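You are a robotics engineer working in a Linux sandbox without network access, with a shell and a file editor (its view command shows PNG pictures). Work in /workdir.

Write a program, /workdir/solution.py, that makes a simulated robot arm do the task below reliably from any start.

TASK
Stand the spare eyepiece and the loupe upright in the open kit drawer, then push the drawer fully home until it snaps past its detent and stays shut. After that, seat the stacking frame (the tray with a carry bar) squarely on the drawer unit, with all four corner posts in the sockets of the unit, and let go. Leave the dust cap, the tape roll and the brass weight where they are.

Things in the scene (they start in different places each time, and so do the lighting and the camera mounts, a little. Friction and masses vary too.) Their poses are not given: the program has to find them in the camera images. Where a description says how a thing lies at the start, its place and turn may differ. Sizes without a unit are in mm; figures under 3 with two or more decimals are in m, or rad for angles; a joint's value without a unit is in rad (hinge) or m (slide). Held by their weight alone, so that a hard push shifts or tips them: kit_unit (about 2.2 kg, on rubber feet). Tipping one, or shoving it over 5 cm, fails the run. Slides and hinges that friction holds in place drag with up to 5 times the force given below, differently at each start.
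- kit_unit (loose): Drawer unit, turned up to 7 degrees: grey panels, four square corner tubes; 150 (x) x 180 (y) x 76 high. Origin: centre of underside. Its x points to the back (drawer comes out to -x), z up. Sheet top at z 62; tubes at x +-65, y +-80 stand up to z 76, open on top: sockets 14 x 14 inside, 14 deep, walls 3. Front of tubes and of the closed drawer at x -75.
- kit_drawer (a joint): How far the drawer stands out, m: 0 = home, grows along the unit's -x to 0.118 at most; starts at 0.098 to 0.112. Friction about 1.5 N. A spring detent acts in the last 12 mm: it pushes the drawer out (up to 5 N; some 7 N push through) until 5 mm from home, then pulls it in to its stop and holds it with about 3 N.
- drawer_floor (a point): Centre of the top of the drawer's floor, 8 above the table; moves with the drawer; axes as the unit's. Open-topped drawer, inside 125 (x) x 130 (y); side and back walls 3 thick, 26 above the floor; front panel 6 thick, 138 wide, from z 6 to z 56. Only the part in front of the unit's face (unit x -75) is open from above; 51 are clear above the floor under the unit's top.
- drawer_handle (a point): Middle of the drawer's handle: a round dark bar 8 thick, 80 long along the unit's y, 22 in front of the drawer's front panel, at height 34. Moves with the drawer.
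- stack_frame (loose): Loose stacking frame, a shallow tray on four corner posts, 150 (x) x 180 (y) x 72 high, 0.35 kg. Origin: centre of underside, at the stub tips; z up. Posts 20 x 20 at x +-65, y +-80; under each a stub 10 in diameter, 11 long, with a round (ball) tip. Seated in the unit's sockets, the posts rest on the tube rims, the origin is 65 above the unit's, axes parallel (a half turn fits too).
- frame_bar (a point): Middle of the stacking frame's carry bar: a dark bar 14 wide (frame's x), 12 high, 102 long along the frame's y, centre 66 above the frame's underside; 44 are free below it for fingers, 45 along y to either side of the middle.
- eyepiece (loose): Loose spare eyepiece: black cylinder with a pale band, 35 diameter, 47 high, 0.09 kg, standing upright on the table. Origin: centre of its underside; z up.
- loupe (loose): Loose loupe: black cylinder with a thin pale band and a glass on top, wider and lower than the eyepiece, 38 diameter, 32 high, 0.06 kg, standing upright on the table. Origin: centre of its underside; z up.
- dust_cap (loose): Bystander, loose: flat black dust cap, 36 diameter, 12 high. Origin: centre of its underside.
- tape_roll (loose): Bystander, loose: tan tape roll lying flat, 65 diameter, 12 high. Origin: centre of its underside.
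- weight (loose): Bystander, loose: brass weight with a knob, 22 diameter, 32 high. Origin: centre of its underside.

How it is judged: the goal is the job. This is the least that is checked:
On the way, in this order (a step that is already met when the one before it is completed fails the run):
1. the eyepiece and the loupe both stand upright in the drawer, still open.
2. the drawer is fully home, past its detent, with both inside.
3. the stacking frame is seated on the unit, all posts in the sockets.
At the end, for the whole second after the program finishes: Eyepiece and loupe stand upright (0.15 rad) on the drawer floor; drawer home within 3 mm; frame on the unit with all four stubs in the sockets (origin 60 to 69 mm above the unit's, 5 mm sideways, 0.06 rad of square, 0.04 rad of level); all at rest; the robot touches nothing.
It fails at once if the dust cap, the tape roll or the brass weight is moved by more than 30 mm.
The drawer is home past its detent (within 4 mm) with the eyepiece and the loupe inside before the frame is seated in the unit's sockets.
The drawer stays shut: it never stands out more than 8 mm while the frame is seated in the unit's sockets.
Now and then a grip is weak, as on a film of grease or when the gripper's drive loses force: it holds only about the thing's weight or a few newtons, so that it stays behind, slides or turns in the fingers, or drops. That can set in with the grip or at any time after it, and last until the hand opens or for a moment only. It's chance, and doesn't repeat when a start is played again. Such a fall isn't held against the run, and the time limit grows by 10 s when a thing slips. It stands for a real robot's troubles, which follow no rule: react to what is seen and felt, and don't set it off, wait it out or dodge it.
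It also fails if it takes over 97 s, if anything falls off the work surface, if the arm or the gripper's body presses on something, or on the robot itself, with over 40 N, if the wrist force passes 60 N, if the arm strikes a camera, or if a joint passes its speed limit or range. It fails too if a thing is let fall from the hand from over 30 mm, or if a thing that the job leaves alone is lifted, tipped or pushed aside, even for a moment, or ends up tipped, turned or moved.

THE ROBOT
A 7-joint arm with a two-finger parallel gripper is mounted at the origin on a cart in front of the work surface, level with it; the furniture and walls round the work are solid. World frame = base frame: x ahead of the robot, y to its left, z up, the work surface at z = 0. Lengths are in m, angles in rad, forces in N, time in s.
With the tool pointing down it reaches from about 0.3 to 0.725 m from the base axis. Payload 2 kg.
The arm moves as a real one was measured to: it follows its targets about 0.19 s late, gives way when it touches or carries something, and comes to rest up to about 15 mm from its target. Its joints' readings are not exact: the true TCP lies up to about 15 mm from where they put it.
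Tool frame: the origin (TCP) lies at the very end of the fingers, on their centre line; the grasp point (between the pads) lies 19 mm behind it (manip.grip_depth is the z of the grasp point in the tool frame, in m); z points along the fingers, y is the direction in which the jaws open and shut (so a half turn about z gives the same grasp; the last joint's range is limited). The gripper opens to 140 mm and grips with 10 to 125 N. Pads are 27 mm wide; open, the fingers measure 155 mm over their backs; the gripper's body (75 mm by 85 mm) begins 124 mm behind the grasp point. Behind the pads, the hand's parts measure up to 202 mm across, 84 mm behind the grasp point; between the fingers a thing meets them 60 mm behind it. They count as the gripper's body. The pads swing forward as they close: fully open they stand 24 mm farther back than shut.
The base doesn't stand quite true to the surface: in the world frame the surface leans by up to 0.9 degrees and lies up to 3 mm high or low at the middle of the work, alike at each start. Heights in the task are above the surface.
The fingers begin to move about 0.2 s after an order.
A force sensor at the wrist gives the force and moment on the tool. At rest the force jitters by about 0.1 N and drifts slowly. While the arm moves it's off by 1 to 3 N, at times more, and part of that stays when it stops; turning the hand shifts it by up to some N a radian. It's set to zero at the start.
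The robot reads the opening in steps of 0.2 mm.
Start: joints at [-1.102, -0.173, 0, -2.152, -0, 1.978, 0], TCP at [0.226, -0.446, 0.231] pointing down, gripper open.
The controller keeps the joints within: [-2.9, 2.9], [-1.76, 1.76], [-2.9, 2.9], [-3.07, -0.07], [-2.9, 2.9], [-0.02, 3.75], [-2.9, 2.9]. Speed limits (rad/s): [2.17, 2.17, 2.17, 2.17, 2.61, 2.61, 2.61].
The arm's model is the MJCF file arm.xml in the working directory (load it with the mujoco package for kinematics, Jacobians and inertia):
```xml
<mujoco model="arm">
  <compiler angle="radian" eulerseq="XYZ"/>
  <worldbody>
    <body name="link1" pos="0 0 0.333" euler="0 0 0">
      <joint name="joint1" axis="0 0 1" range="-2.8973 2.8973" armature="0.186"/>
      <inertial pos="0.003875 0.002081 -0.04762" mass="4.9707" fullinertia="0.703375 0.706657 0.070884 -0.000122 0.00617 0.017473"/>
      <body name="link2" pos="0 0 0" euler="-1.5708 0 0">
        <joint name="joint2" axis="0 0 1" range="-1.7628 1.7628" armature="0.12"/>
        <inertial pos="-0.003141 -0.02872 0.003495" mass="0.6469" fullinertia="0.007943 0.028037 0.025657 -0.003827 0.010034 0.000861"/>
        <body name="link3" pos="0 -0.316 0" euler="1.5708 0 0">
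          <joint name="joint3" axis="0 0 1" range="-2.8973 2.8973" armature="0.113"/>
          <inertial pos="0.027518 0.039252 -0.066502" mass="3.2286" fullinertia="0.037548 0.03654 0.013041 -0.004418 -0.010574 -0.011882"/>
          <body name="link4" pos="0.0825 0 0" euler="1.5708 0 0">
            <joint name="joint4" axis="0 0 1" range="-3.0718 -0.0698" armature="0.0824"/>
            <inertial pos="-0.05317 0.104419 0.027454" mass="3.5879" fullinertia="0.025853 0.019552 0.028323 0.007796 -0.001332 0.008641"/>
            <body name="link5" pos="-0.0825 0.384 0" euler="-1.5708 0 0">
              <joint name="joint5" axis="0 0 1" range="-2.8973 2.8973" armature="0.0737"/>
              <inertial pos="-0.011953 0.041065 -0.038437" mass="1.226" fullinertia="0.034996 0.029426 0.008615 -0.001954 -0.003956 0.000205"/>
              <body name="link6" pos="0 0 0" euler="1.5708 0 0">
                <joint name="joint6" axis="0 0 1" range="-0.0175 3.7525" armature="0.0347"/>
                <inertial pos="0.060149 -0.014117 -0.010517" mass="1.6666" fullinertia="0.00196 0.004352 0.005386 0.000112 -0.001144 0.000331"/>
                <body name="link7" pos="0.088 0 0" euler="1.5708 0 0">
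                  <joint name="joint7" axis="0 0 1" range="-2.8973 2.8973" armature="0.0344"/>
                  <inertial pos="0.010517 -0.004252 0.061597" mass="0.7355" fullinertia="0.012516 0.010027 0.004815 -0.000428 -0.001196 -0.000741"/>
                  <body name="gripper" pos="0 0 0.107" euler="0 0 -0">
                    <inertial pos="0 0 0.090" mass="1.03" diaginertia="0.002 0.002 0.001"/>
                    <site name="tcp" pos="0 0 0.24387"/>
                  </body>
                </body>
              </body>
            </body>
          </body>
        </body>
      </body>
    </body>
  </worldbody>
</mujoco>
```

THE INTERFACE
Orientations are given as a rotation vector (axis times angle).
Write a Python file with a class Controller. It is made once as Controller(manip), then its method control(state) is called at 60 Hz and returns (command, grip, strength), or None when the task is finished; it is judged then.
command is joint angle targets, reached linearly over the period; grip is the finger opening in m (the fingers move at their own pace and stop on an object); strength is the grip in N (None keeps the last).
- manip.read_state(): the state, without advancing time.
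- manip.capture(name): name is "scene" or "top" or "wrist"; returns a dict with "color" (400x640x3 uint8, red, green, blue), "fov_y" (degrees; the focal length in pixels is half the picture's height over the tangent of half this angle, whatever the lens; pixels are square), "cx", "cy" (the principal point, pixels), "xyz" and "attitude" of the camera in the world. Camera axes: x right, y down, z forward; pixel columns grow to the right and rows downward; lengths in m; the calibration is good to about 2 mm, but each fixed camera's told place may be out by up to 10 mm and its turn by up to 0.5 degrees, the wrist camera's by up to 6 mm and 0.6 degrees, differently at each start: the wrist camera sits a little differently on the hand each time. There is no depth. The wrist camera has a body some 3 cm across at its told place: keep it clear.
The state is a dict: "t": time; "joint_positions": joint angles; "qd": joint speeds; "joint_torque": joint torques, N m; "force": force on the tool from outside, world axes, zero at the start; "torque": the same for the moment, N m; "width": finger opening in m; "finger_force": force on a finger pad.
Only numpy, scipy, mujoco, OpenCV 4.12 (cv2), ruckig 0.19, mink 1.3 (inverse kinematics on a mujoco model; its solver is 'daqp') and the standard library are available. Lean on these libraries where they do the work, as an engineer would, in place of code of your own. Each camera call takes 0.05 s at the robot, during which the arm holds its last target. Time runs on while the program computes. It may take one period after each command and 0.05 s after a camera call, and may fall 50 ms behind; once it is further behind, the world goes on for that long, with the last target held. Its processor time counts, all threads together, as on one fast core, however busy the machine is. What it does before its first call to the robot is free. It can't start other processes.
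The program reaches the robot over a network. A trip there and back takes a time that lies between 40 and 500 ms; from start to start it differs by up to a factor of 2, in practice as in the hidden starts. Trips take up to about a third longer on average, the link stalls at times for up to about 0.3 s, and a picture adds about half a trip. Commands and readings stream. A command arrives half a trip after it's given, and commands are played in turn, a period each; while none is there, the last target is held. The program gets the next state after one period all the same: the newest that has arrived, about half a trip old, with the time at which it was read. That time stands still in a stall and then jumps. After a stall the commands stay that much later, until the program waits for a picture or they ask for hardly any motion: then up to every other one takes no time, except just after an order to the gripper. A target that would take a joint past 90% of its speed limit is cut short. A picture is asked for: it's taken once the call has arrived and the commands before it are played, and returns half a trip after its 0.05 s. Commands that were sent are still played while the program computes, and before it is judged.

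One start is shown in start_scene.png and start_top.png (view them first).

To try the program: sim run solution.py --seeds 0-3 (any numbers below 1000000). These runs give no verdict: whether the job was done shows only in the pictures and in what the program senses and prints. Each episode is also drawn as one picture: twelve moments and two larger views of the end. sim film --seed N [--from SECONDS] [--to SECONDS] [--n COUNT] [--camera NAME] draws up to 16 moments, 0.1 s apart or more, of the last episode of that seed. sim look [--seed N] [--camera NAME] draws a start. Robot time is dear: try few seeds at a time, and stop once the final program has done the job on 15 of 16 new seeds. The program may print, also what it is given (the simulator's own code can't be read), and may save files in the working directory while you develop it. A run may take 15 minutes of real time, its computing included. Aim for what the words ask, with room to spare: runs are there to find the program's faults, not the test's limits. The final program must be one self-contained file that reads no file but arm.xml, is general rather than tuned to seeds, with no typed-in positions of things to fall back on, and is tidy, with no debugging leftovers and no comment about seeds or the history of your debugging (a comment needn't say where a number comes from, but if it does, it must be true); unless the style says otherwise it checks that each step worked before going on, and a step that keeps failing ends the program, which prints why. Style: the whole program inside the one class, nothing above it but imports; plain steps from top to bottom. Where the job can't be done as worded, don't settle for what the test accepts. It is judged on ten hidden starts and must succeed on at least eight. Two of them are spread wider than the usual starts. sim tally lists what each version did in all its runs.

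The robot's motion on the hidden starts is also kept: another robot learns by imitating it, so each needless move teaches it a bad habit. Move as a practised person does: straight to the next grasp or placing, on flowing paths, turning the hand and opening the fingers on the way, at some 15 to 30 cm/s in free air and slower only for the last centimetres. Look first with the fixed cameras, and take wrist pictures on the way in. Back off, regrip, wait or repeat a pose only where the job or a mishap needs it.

View /workdir/start_scene.png

View /workdir/start_top.png

```bash
cd /workdir; ls -la; sim --help; sim run --help; sim look --help; sim film --help; nproc; python -V
```

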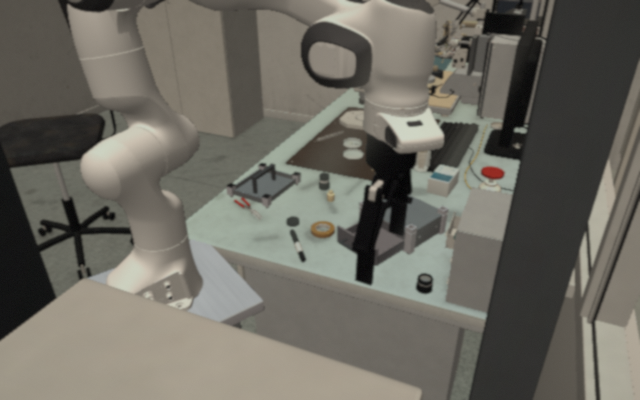

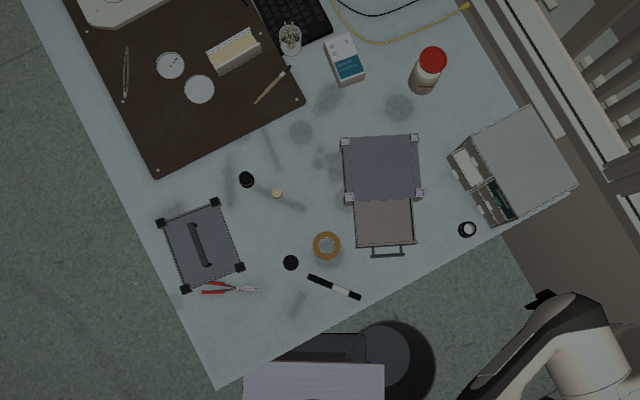

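```text
total 632
drwxr-xr-x  3 agent agent   4096 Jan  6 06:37 .
drwxr-xr-x 23 root  root    4096 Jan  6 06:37 ..
-rw-r--r--  1 agent agent   2535 Jan  1  1970 arm.xml
drwxr-xr-x  2 agent agent   4096 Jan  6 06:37 pics
-rw-r--r--  1 agent agent 291270 Jan  1  1970 start_scene.png
-rw-r--r--  1 agent agent 335631 Jan  1  1970 start_top.png
usage: sim [-h] {run,look,film,tally} ...

positional arguments:
  {run,look,film,tally}

options:
  -h, --help            show this help message and exit
usage: sim run [-h] [--seeds SEEDS] [--film] program

positional arguments:
  program

options:
  -h, --help     show this help message and exit
  --seeds SEEDS
  --film
usage: sim look [-h] [--seed SEED] [--camera CAMERA]

options:
  -h, --help       show this help message and exit
  --seed SEED
  --camera CAMERA
usage: sim film [-h] [--seed SEED] [--from START] [--to STOP] [--n N]
                [--camera CAMERA]

options:
  -h, --help       show this help message and exit
  --seed SEED
  --from START
  --to STOP
  --n N
  --camera CAMERA
4
Python 3.13.15
```

```bash
cd /workdir; for s in 1 2 3 4 5 6; do sim look --seed $s --camera top; done; sim look --seed 1 --camera wrist; sim look --seed 1; ls pics; sim tally; python -c "import matplotlib" ; pip list 2>/dev/null
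```

```text
picture: /workdir/pics/look_1.png
picture: /workdir/pics/look_2.png
picture: /workdir/pics/look_3.png
picture: /workdir/pics/look_4.png
picture: /workdir/pics/look_5.png
picture: /workdir/pics/look_6.png
picture: /workdir/pics/look_7.png
picture: /workdir/pics/look_8.png
look_1.png
look_2.png
look_3.png
look_4.png
look_5.png
look_6.png
look_7.png
look_8.png
no runs yet
Traceback (most recent call last):
  File "<string>", line 1, in <module>
    import matplotlib
ModuleNotFoundError: No module named 'matplotlib'
```

```bash
cd /workdir; python -c "
import cv2,numpy as np
I=[cv2.imread(f'pics/look_{i}.png') for i in range(1,9)]
print([i.shape for i in I])
cv2.imwrite('m.png',np.vstack([np.hstack(I[i:i+2]) for i in (0,2,4)]))
"
```

View /workdir/m.png

View /workdir/pics/look_7.png

View /workdir/pics/look_8.png

```text
[(400, 640, 3), (400, 640, 3), (400, 640, 3), (400, 640, 3), (400, 640, 3), (400, 640, 3), (400, 640, 3), (400, 640, 3)]
```

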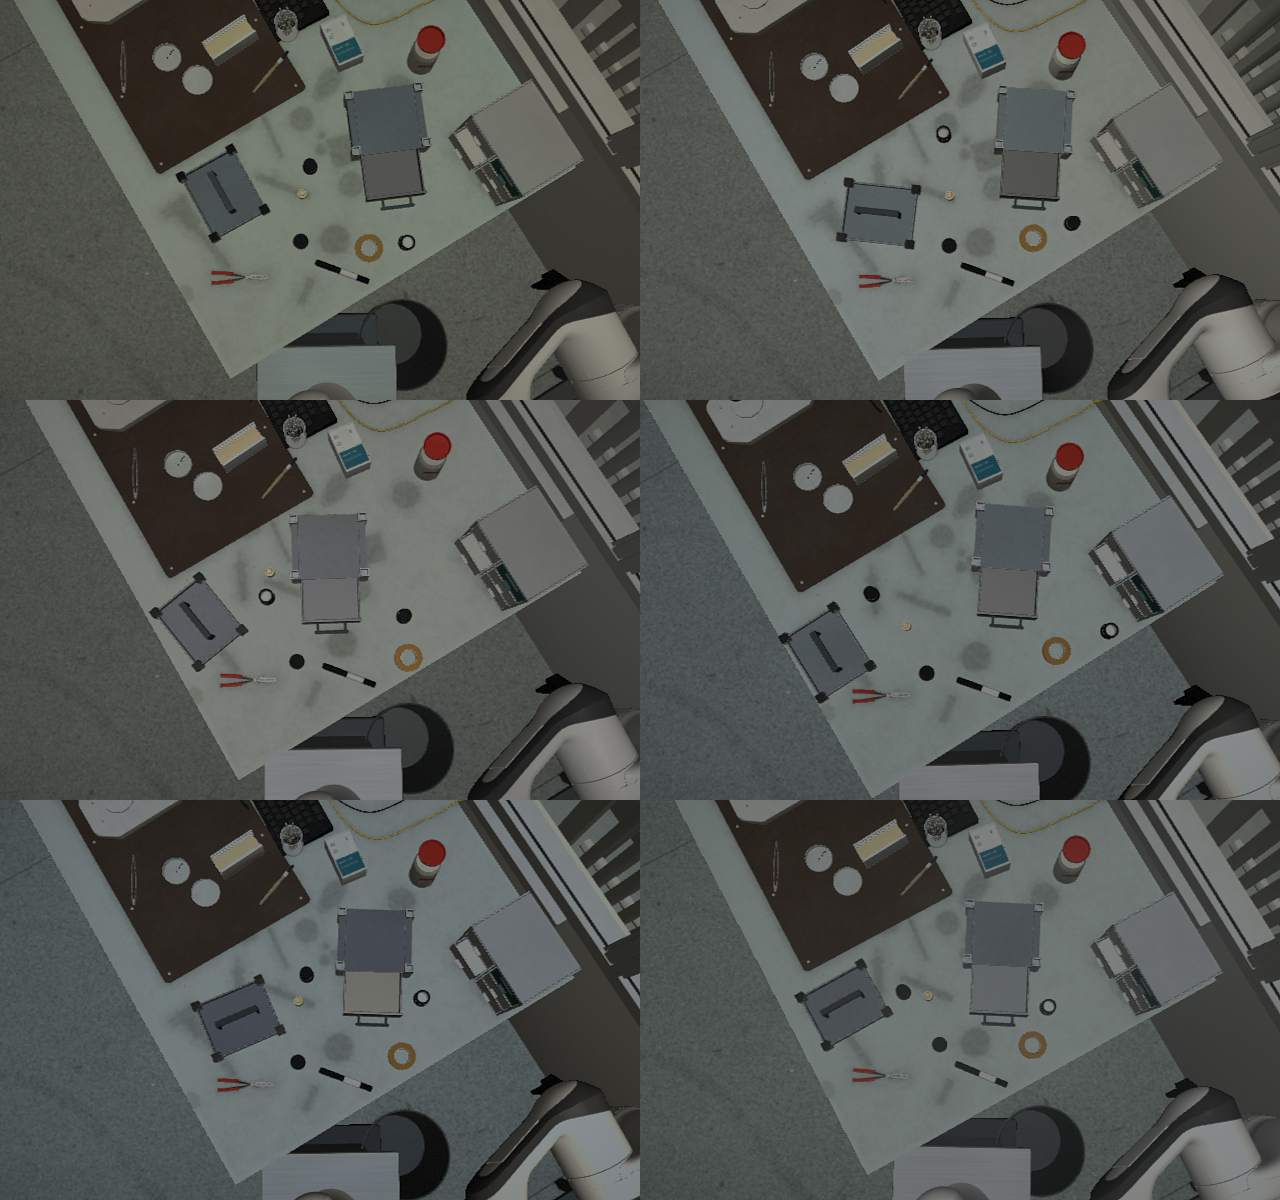

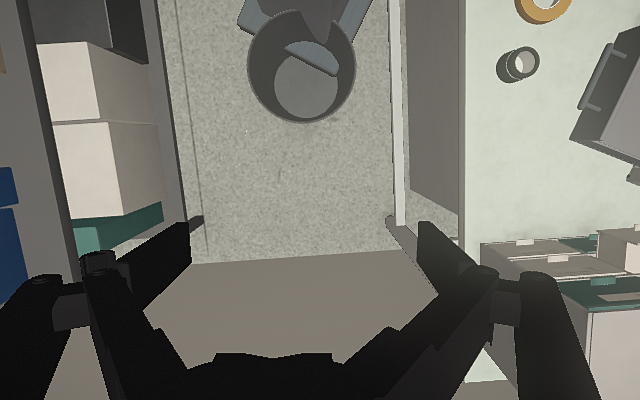

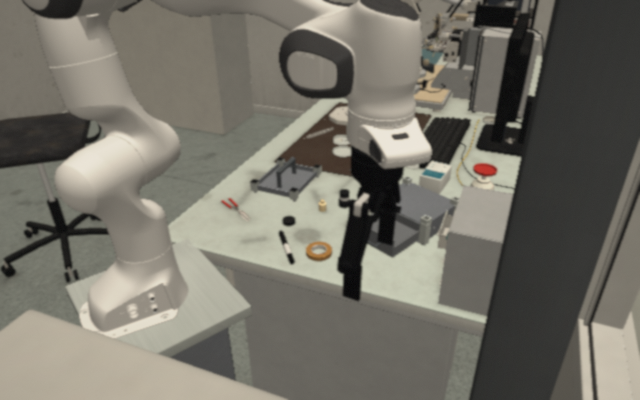

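```bash
cd /workdir; mkdir -p d; cat > probe.py <<'E'
import numpy as np, pickle, time, os
class Controller:
    def __init__(s, manip):
        s.m=manip; s.n=0
        print([a for a in dir(manip) if not a.startswith('_')], manip.grip_depth)
        st=manip.read_state(); print(st)
        out={'st':st}
        for c in ('top','scene','wrist'):
            p=manip.capture(c); out[c]=p
            print(c,{k:v for k,v in p.items() if k!='color'}, manip.read_state()['t'])
        pickle.dump(out,open(f'/workdir/d/p{time.time():.3f}.pkl','wb'))
    def control(s,st):
        s.n+=1
        if s.n>5: return None
        print(st['t'])
        return st['joint_positions'],0.14,None
E
sim run probe.py --seeds 0-2; ls d pics
```

```text
seed 0: ran (1.91 s)
  peaks (forces smoothed over 0.04 s; joint_speed as a share of its limit): {'wrist_N': 0.06, 'joint_speed': 0.0}
  printed:
    ['Unreachable', 'capture', 'grip_depth', 'read_state'] -0.0188
    {'t': 0.0, 'joint_positions': array([-1.10201374e+00, -1.71999465e-01,  2.60689181e-05, -2.15183577e+00,
           -1.25912405e-07,  1.97833723e+00,  2.57251453e-05]), 'qd': array([-1.25401688e-03, -6.16373060e-04, -1.17266885e-03, -4.69129454e-04,
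            5.64574402e-04,  2.02666902e-03, -6.44235193e-05]), 'joint_torque': array([ 1.96292675e-01, -2.59644458e+01,  8.60071045e-02,  2.39382366e+01,
            6.55857108e-01,  2.53734141e+00, -6.31450647e-03]), 'force': array([0., 0., 0.]), 'torque': array([-0.00168961, -0.0010929 , -0.00254144]), 'finger_force': 0.0, 'width': 0.139913}
    top {'fov_y': 37.72050197237693, 'cx': 325.8556618462891, 'cy': 204.36665865216276, 'xyz': array([0.34239973, 0.02991583, 1.37848159]), 'attitude': array([-2.16318683,  2.16245434, -0.14020301])} 0.1167
    scene {'fov_y': 44.24971462709751, 'cx': 331.1276564461777, 'cy': 194.4307865949493, 'xyz': array([-0.21655408, -0.90562879,  0.75132378]), 'attitude': array([-2.0047442 ,  0.72616765, -0.36950861])} 0.2667
    wrist {'fov_y': 61.23422883543254, 'cx': 326.4595196537544, 'cy': 196.54424869219247, 'xyz': array([ 0.20579994, -0.3823812 ,  0.45370208]), 'attitude': array([2.86511488, 0.68420805, 0.0696409 ])} 0.45
    0.45
    0.4667
    0.4833
    0.5
    0.5167
seed 1: ran (1.86 s)
  peaks (forces smoothed over 0.04 s; joint_speed as a share of its limit): {'wrist_N': 0.06, 'joint_speed': 0.0}
  printed:
    ['Unreachable', 'capture', 'grip_depth', 'read_state'] -0.0188
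    {'t': 0.0, 'joint_positions': array([-1.10199728e+00, -1.71984386e-01,  3.12196555e-06, -2.15185215e+00,
            4.52221889e-06,  1.97838075e+00, -6.79793664e-06]), 'qd': array([-0.00106704, -0.00014152,  0.00126682,  0.00063702,  0.00072508,
            0.00105611,  0.0003019 ]), 'joint_torque': array([ 1.99002501e-01, -2.59442821e+01,  9.57005200e-02,  2.39622392e+01,
            6.73818658e-01,  2.54508567e+00, -6.63021545e-03]), 'force': array([0., 0., 0.]), 'torque': array([ 0.00250792, -0.00573801,  0.00169765]), 'finger_force': 0.0, 'width': 0.139913}
    top {'fov_y': 37.72050197237693, 'cx': 325.8556618462891, 'cy': 204.36665865216276, 'xyz': array([0.33718507, 0.02068384, 1.37091379]), 'attitude': array([-2.15595601,  2.19646913, -0.11623206])} 0.1167
    scene {'fov_y': 44.24971462709751, 'cx': 331.1276564461777, 'cy': 194.4307865949493, 'xyz': array([-0.19865987, -0.88608418,  0.74992736]), 'attitude': array([-2.01348198,  0.70250348, -0.39450428])} 0.2583
    wrist {'fov_y': 61.23422883543254, 'cx': 326.4595196537544, 'cy': 196.54424869219247, 'xyz': array([ 0.20579615, -0.38238246,  0.45369883]), 'attitude': array([2.86511491, 0.6842084 , 0.06964079])} 0.4083
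    0.4083
    0.425
    0.4417
    0.4583
    0.4667
seed 2: ran (2.03 s)
  peaks (forces smoothed over 0.04 s; joint_speed as a share of its limit): {'wrist_N': 0.04, 'joint_speed': 0.0}
  printed:
    ['Unreachable', 'capture', 'grip_depth', 'read_state'] -0.0188
    {'t': 0.0, 'joint_positions': array([-1.10197513e+00, -1.71983823e-01,  1.37046913e-05, -2.15183730e+00,
           -1.33796407e-05,  1.97839395e+00,  4.16785492e-06]), 'qd': array([ 8.21696206e-04,  3.68647649e-04,  6.52548815e-04, -1.40130057e-03,
            5.67233307e-04,  4.03683681e-04, -9.33480839e-05]), 'joint_torque': array([  0.19592891, -25.9627901 ,   0.06556431,  23.93801664,
             0.66138116,   2.53870989,  -0.02812471]), 'force': array([0., 0., 0.]), 'torque': array([ 0.00063161,  0.00329516, -0.00179467]), 'finger_force': 0.0, 'width': 0.139913}
    top {'fov_y': 37.72050197237693, 'cx': 325.8556618462891, 'cy': 204.36665865216276, 'xyz': array([0.32715561, 0.01147153, 1.40437285]), 'attitude': array([-2.12773245,  2.192415  , -0.13046155])} 0.1417
    scene {'fov_y': 44.24971462709751, 'cx': 331.1276564461777, 'cy': 194.4307865949493, 'xyz': array([-0.22247418, -0.9026746 ,  0.75596438]), 'attitude': array([-2.02269447,  0.696169  , -0.39471449])} 0.3417
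    wrist {'fov_y': 61.23422883543254, 'cx': 326.4595196537544, 'cy': 196.54424869219247, 'xyz': array([ 0.2057933 , -0.38238173,  0.45369644]), 'attitude': array([2.86511491, 0.68420848, 0.06964058])} 0.55
    0.55
    0.5583
    0.575
    0.5917
    0.6083
seed 0 drawn, picture: /workdir/pics/film_3_0.png
seed 1 drawn, picture: /workdir/pics/film_3_1.png
seed 2 drawn, picture: /workdir/pics/film_3_2.png
3 run
d:
p1799217533.227.pkl
p1799217533.491.pkl
p1799217534.358.pkl

pics:
film_3_0.png
film_3_1.png
film_3_2.png
look_1.png
look_2.png
look_3.png
look_4.png
look_5.png
look_6.png
look_7.png
look_8.png
```

```bash
cd /workdir; cat > t.py <<'E'
import pickle,glob,cv2,numpy as np,mujoco
from scipy.spatial.transform import Rotation as R
np.set_printoptions(precision=4,suppress=True)
m=mujoco.MjModel.from_xml_path('arm.xml');d=mujoco.MjData(m)
ims=[]
for f in sorted(glob.glob('d/p*.pkl')):
    o=pickle.load(open(f,'rb'))
    d.qpos[:]=o['st']['joint_positions'];mujoco.mj_forward(m,d)
    p=d.site_xpos[0];Rt=d.site_xmat[0].reshape(3,3)
    w=o['wrist'];Rc=R.from_rotvec(w['attitude']).as_matrix()
    print(p,Rt,Rt.T@(w['xyz']-p),Rt.T@Rc)
    c=o['top'];Rc=R.from_rotvec(c['attitude']).as_matrix();f=200/np.tan(np.radians(c['fov_y']/2))
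    K=np.array([[f,0,c['cx']],[0,f,c['cy']],[0,0,1]])
    # ortho 1mm/px : x 0.15..0.85 up, y .55..-.45
    A=np.array([[0,-.001,.85],[-.001,0,.55],[0,0,0]])-np.outer(c['xyz'],[0,0,1])
    H=K@Rc.T@A
    im=cv2.warpPerspective(c['color'][...,::-1],H,(1000,700),flags=cv2.WARP_INVERSE_MAP|cv2.INTER_CUBIC)
    im=cv2.convertScaleAbs(im,alpha=1.7)
    for k in range(0,11):
        cv2.line(im,(k*100+50,0),(k*100+50,10),(0,0,255));cv2.putText(im,f'{.5-k*.1:.1f}',(k*100+40,22),0,.4,(0,0,255))
        cv2.line(im,(0,k*100+50),(10,k*100+50),(0,0,255));cv2.putText(im,f'{.8-k*.1:.1f}',(12,k*100+54),0,.4,(0,0,255))
    ims.append(im)
cv2.imwrite('m.png',np.vstack(ims[:2]))
E
python t.py
```

View /workdir/m.png

View /workdir/pics/film_3_0.png

```text
[ 0.2258 -0.4459  0.2304] [[ 0.4518 -0.8921 -0.0007]
 [-0.8921 -0.4518  0.0013]
 [-0.0015 -0.     -1.    ]] [-0.066  -0.0108 -0.2232] [[-0.0001  0.9796  0.2008]
 [-1.      0.     -0.0005]
 [-0.0005 -0.2008  0.9796]]
[ 0.2258 -0.4459  0.2304] [[ 0.4518 -0.8921 -0.0007]
 [-0.8921 -0.4518  0.0013]
 [-0.0015  0.     -1.    ]] [-0.066  -0.0108 -0.2232] [[-0.      0.9796  0.2008]
 [-1.      0.0001 -0.0005]
 [-0.0005 -0.2008  0.9796]]
[ 0.2258 -0.4459  0.2304] [[ 0.4518 -0.8921 -0.0007]
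 [-0.8921 -0.4518  0.0013]
 [-0.0015 -0.     -1.    ]] [-0.066  -0.0108 -0.2232] [[-0.0001  0.9796  0.2008]
 [-1.      0.     -0.0005]
 [-0.0005 -0.2008  0.9796]]
```

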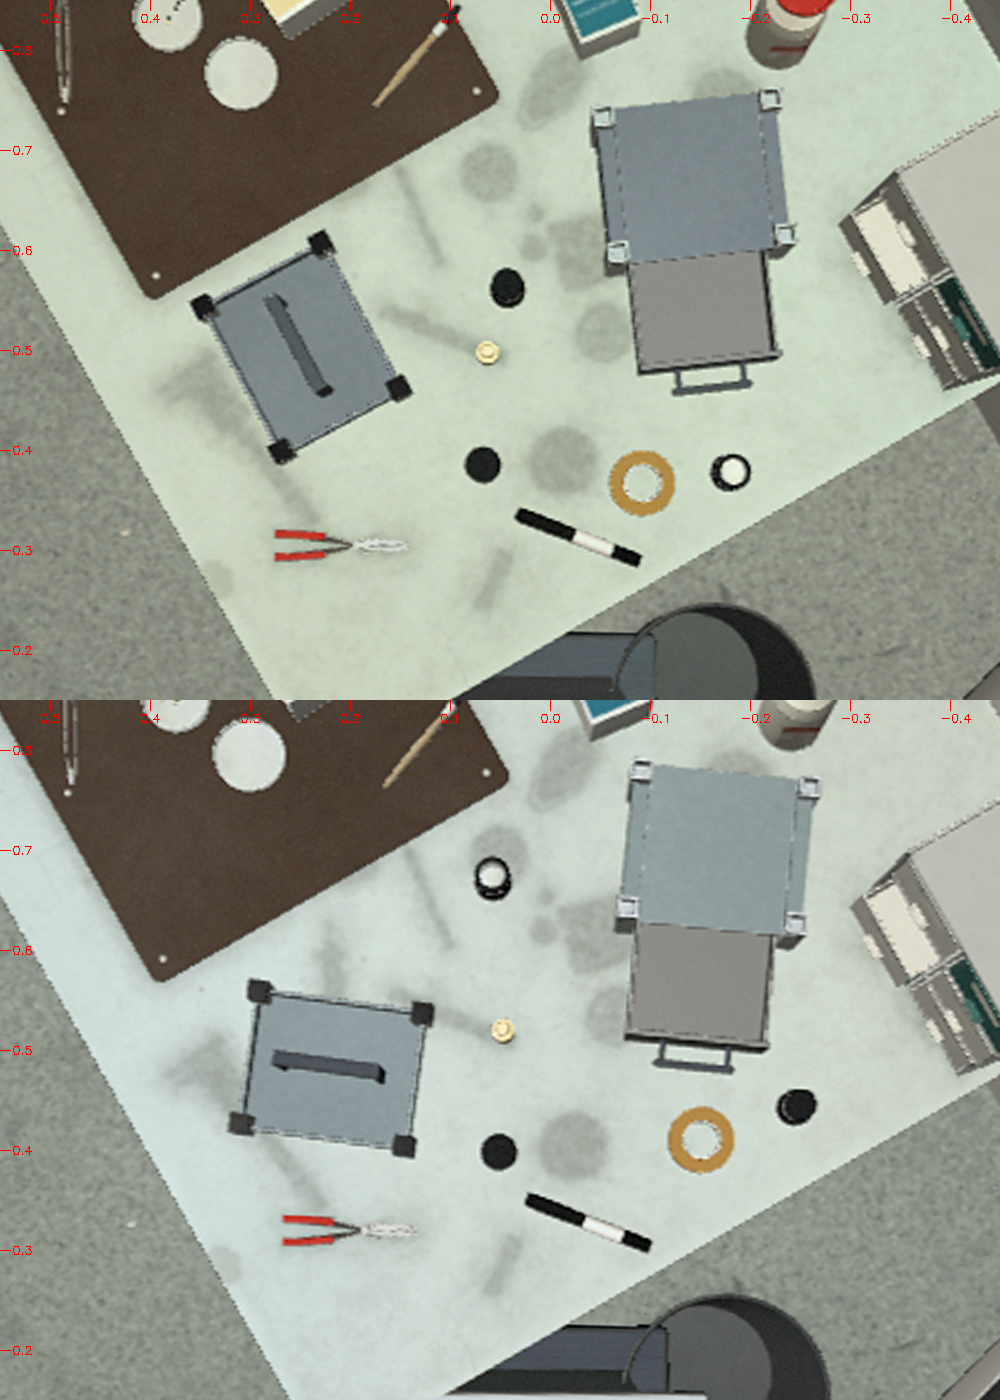

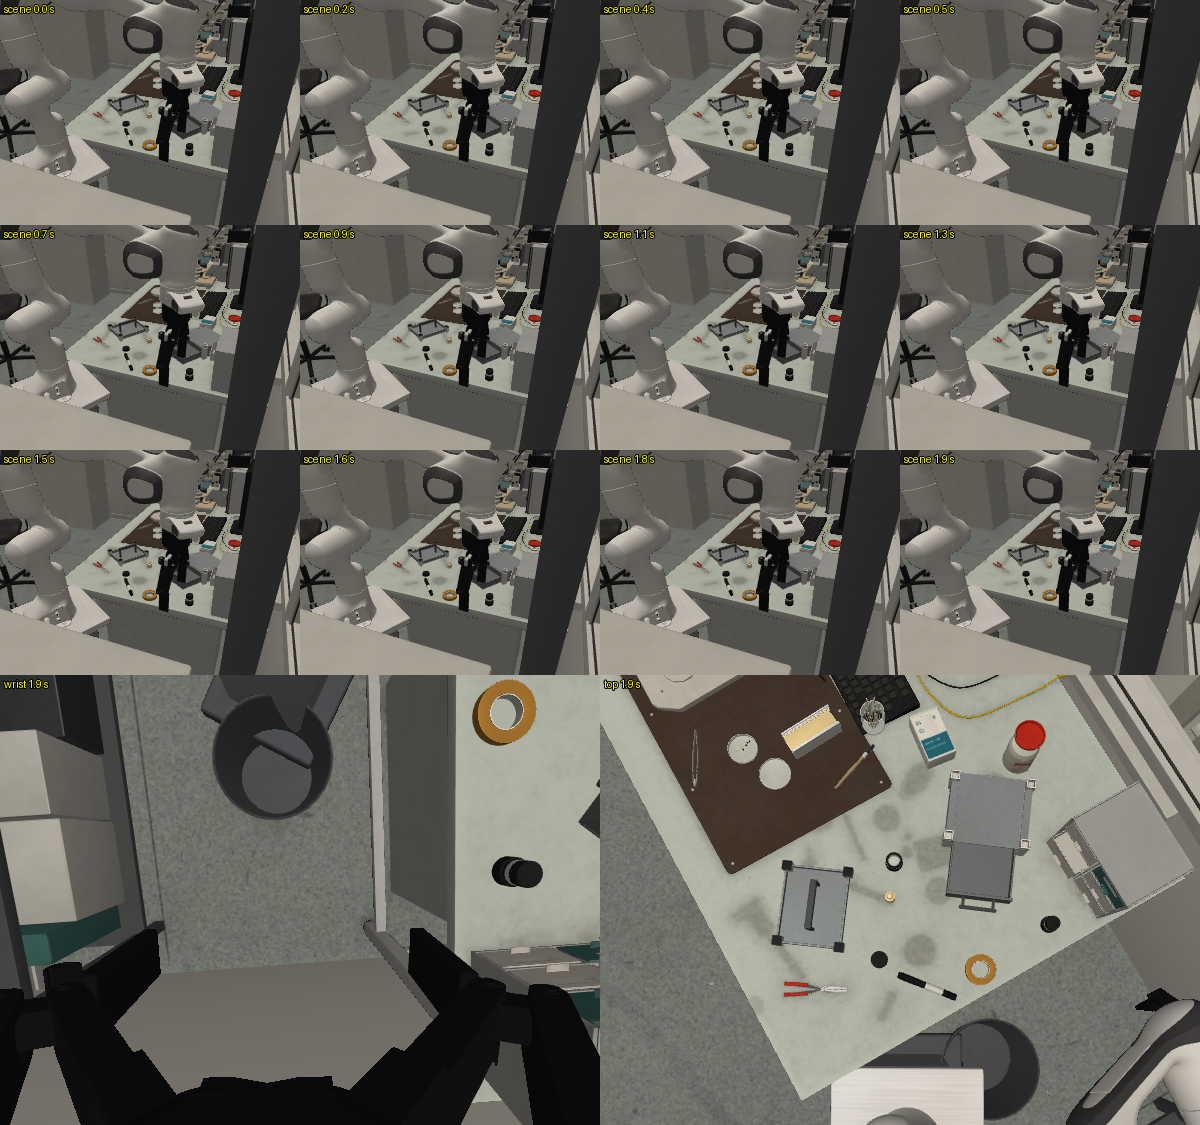

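```bash
cd /workdir; for s in $(seq 7 22); do sim look --seed $s --camera top >/dev/null; done; ls pics; python -c "
import cv2,numpy as np
I=[cv2.convertScaleAbs(cv2.imread(f'pics/look_{i}.png')[60:330,120:520],alpha=1.5) for i in range(9,25)]
cv2.imwrite('m.png',np.vstack([np.hstack(I[i:i+4]) for i in (0,4,8,12)]))
I=[cv2.resize(cv2.convertScaleAbs(cv2.imread(f'pics/look_{i}.png')[70:280,130:470],alpha=1.5),None,fx=4,fy=4,interpolation=cv2.INTER_NEAREST) for i in (2,6)]
cv2.imwrite('m2.png',np.vstack(I))
"
```

View /workdir/m.png

View /workdir/m2.png

```text
film_3_0.png
film_3_1.png
film_3_2.png
look_1.png
look_10.png
look_11.png
look_12.png
look_13.png
look_14.png
look_15.png
look_16.png
look_17.png
look_18.png
look_19.png
look_2.png
look_20.png
look_21.png
look_22.png
look_23.png
look_24.png
look_3.png
look_4.png
look_5.png
look_6.png
look_7.png
look_8.png
look_9.png
```

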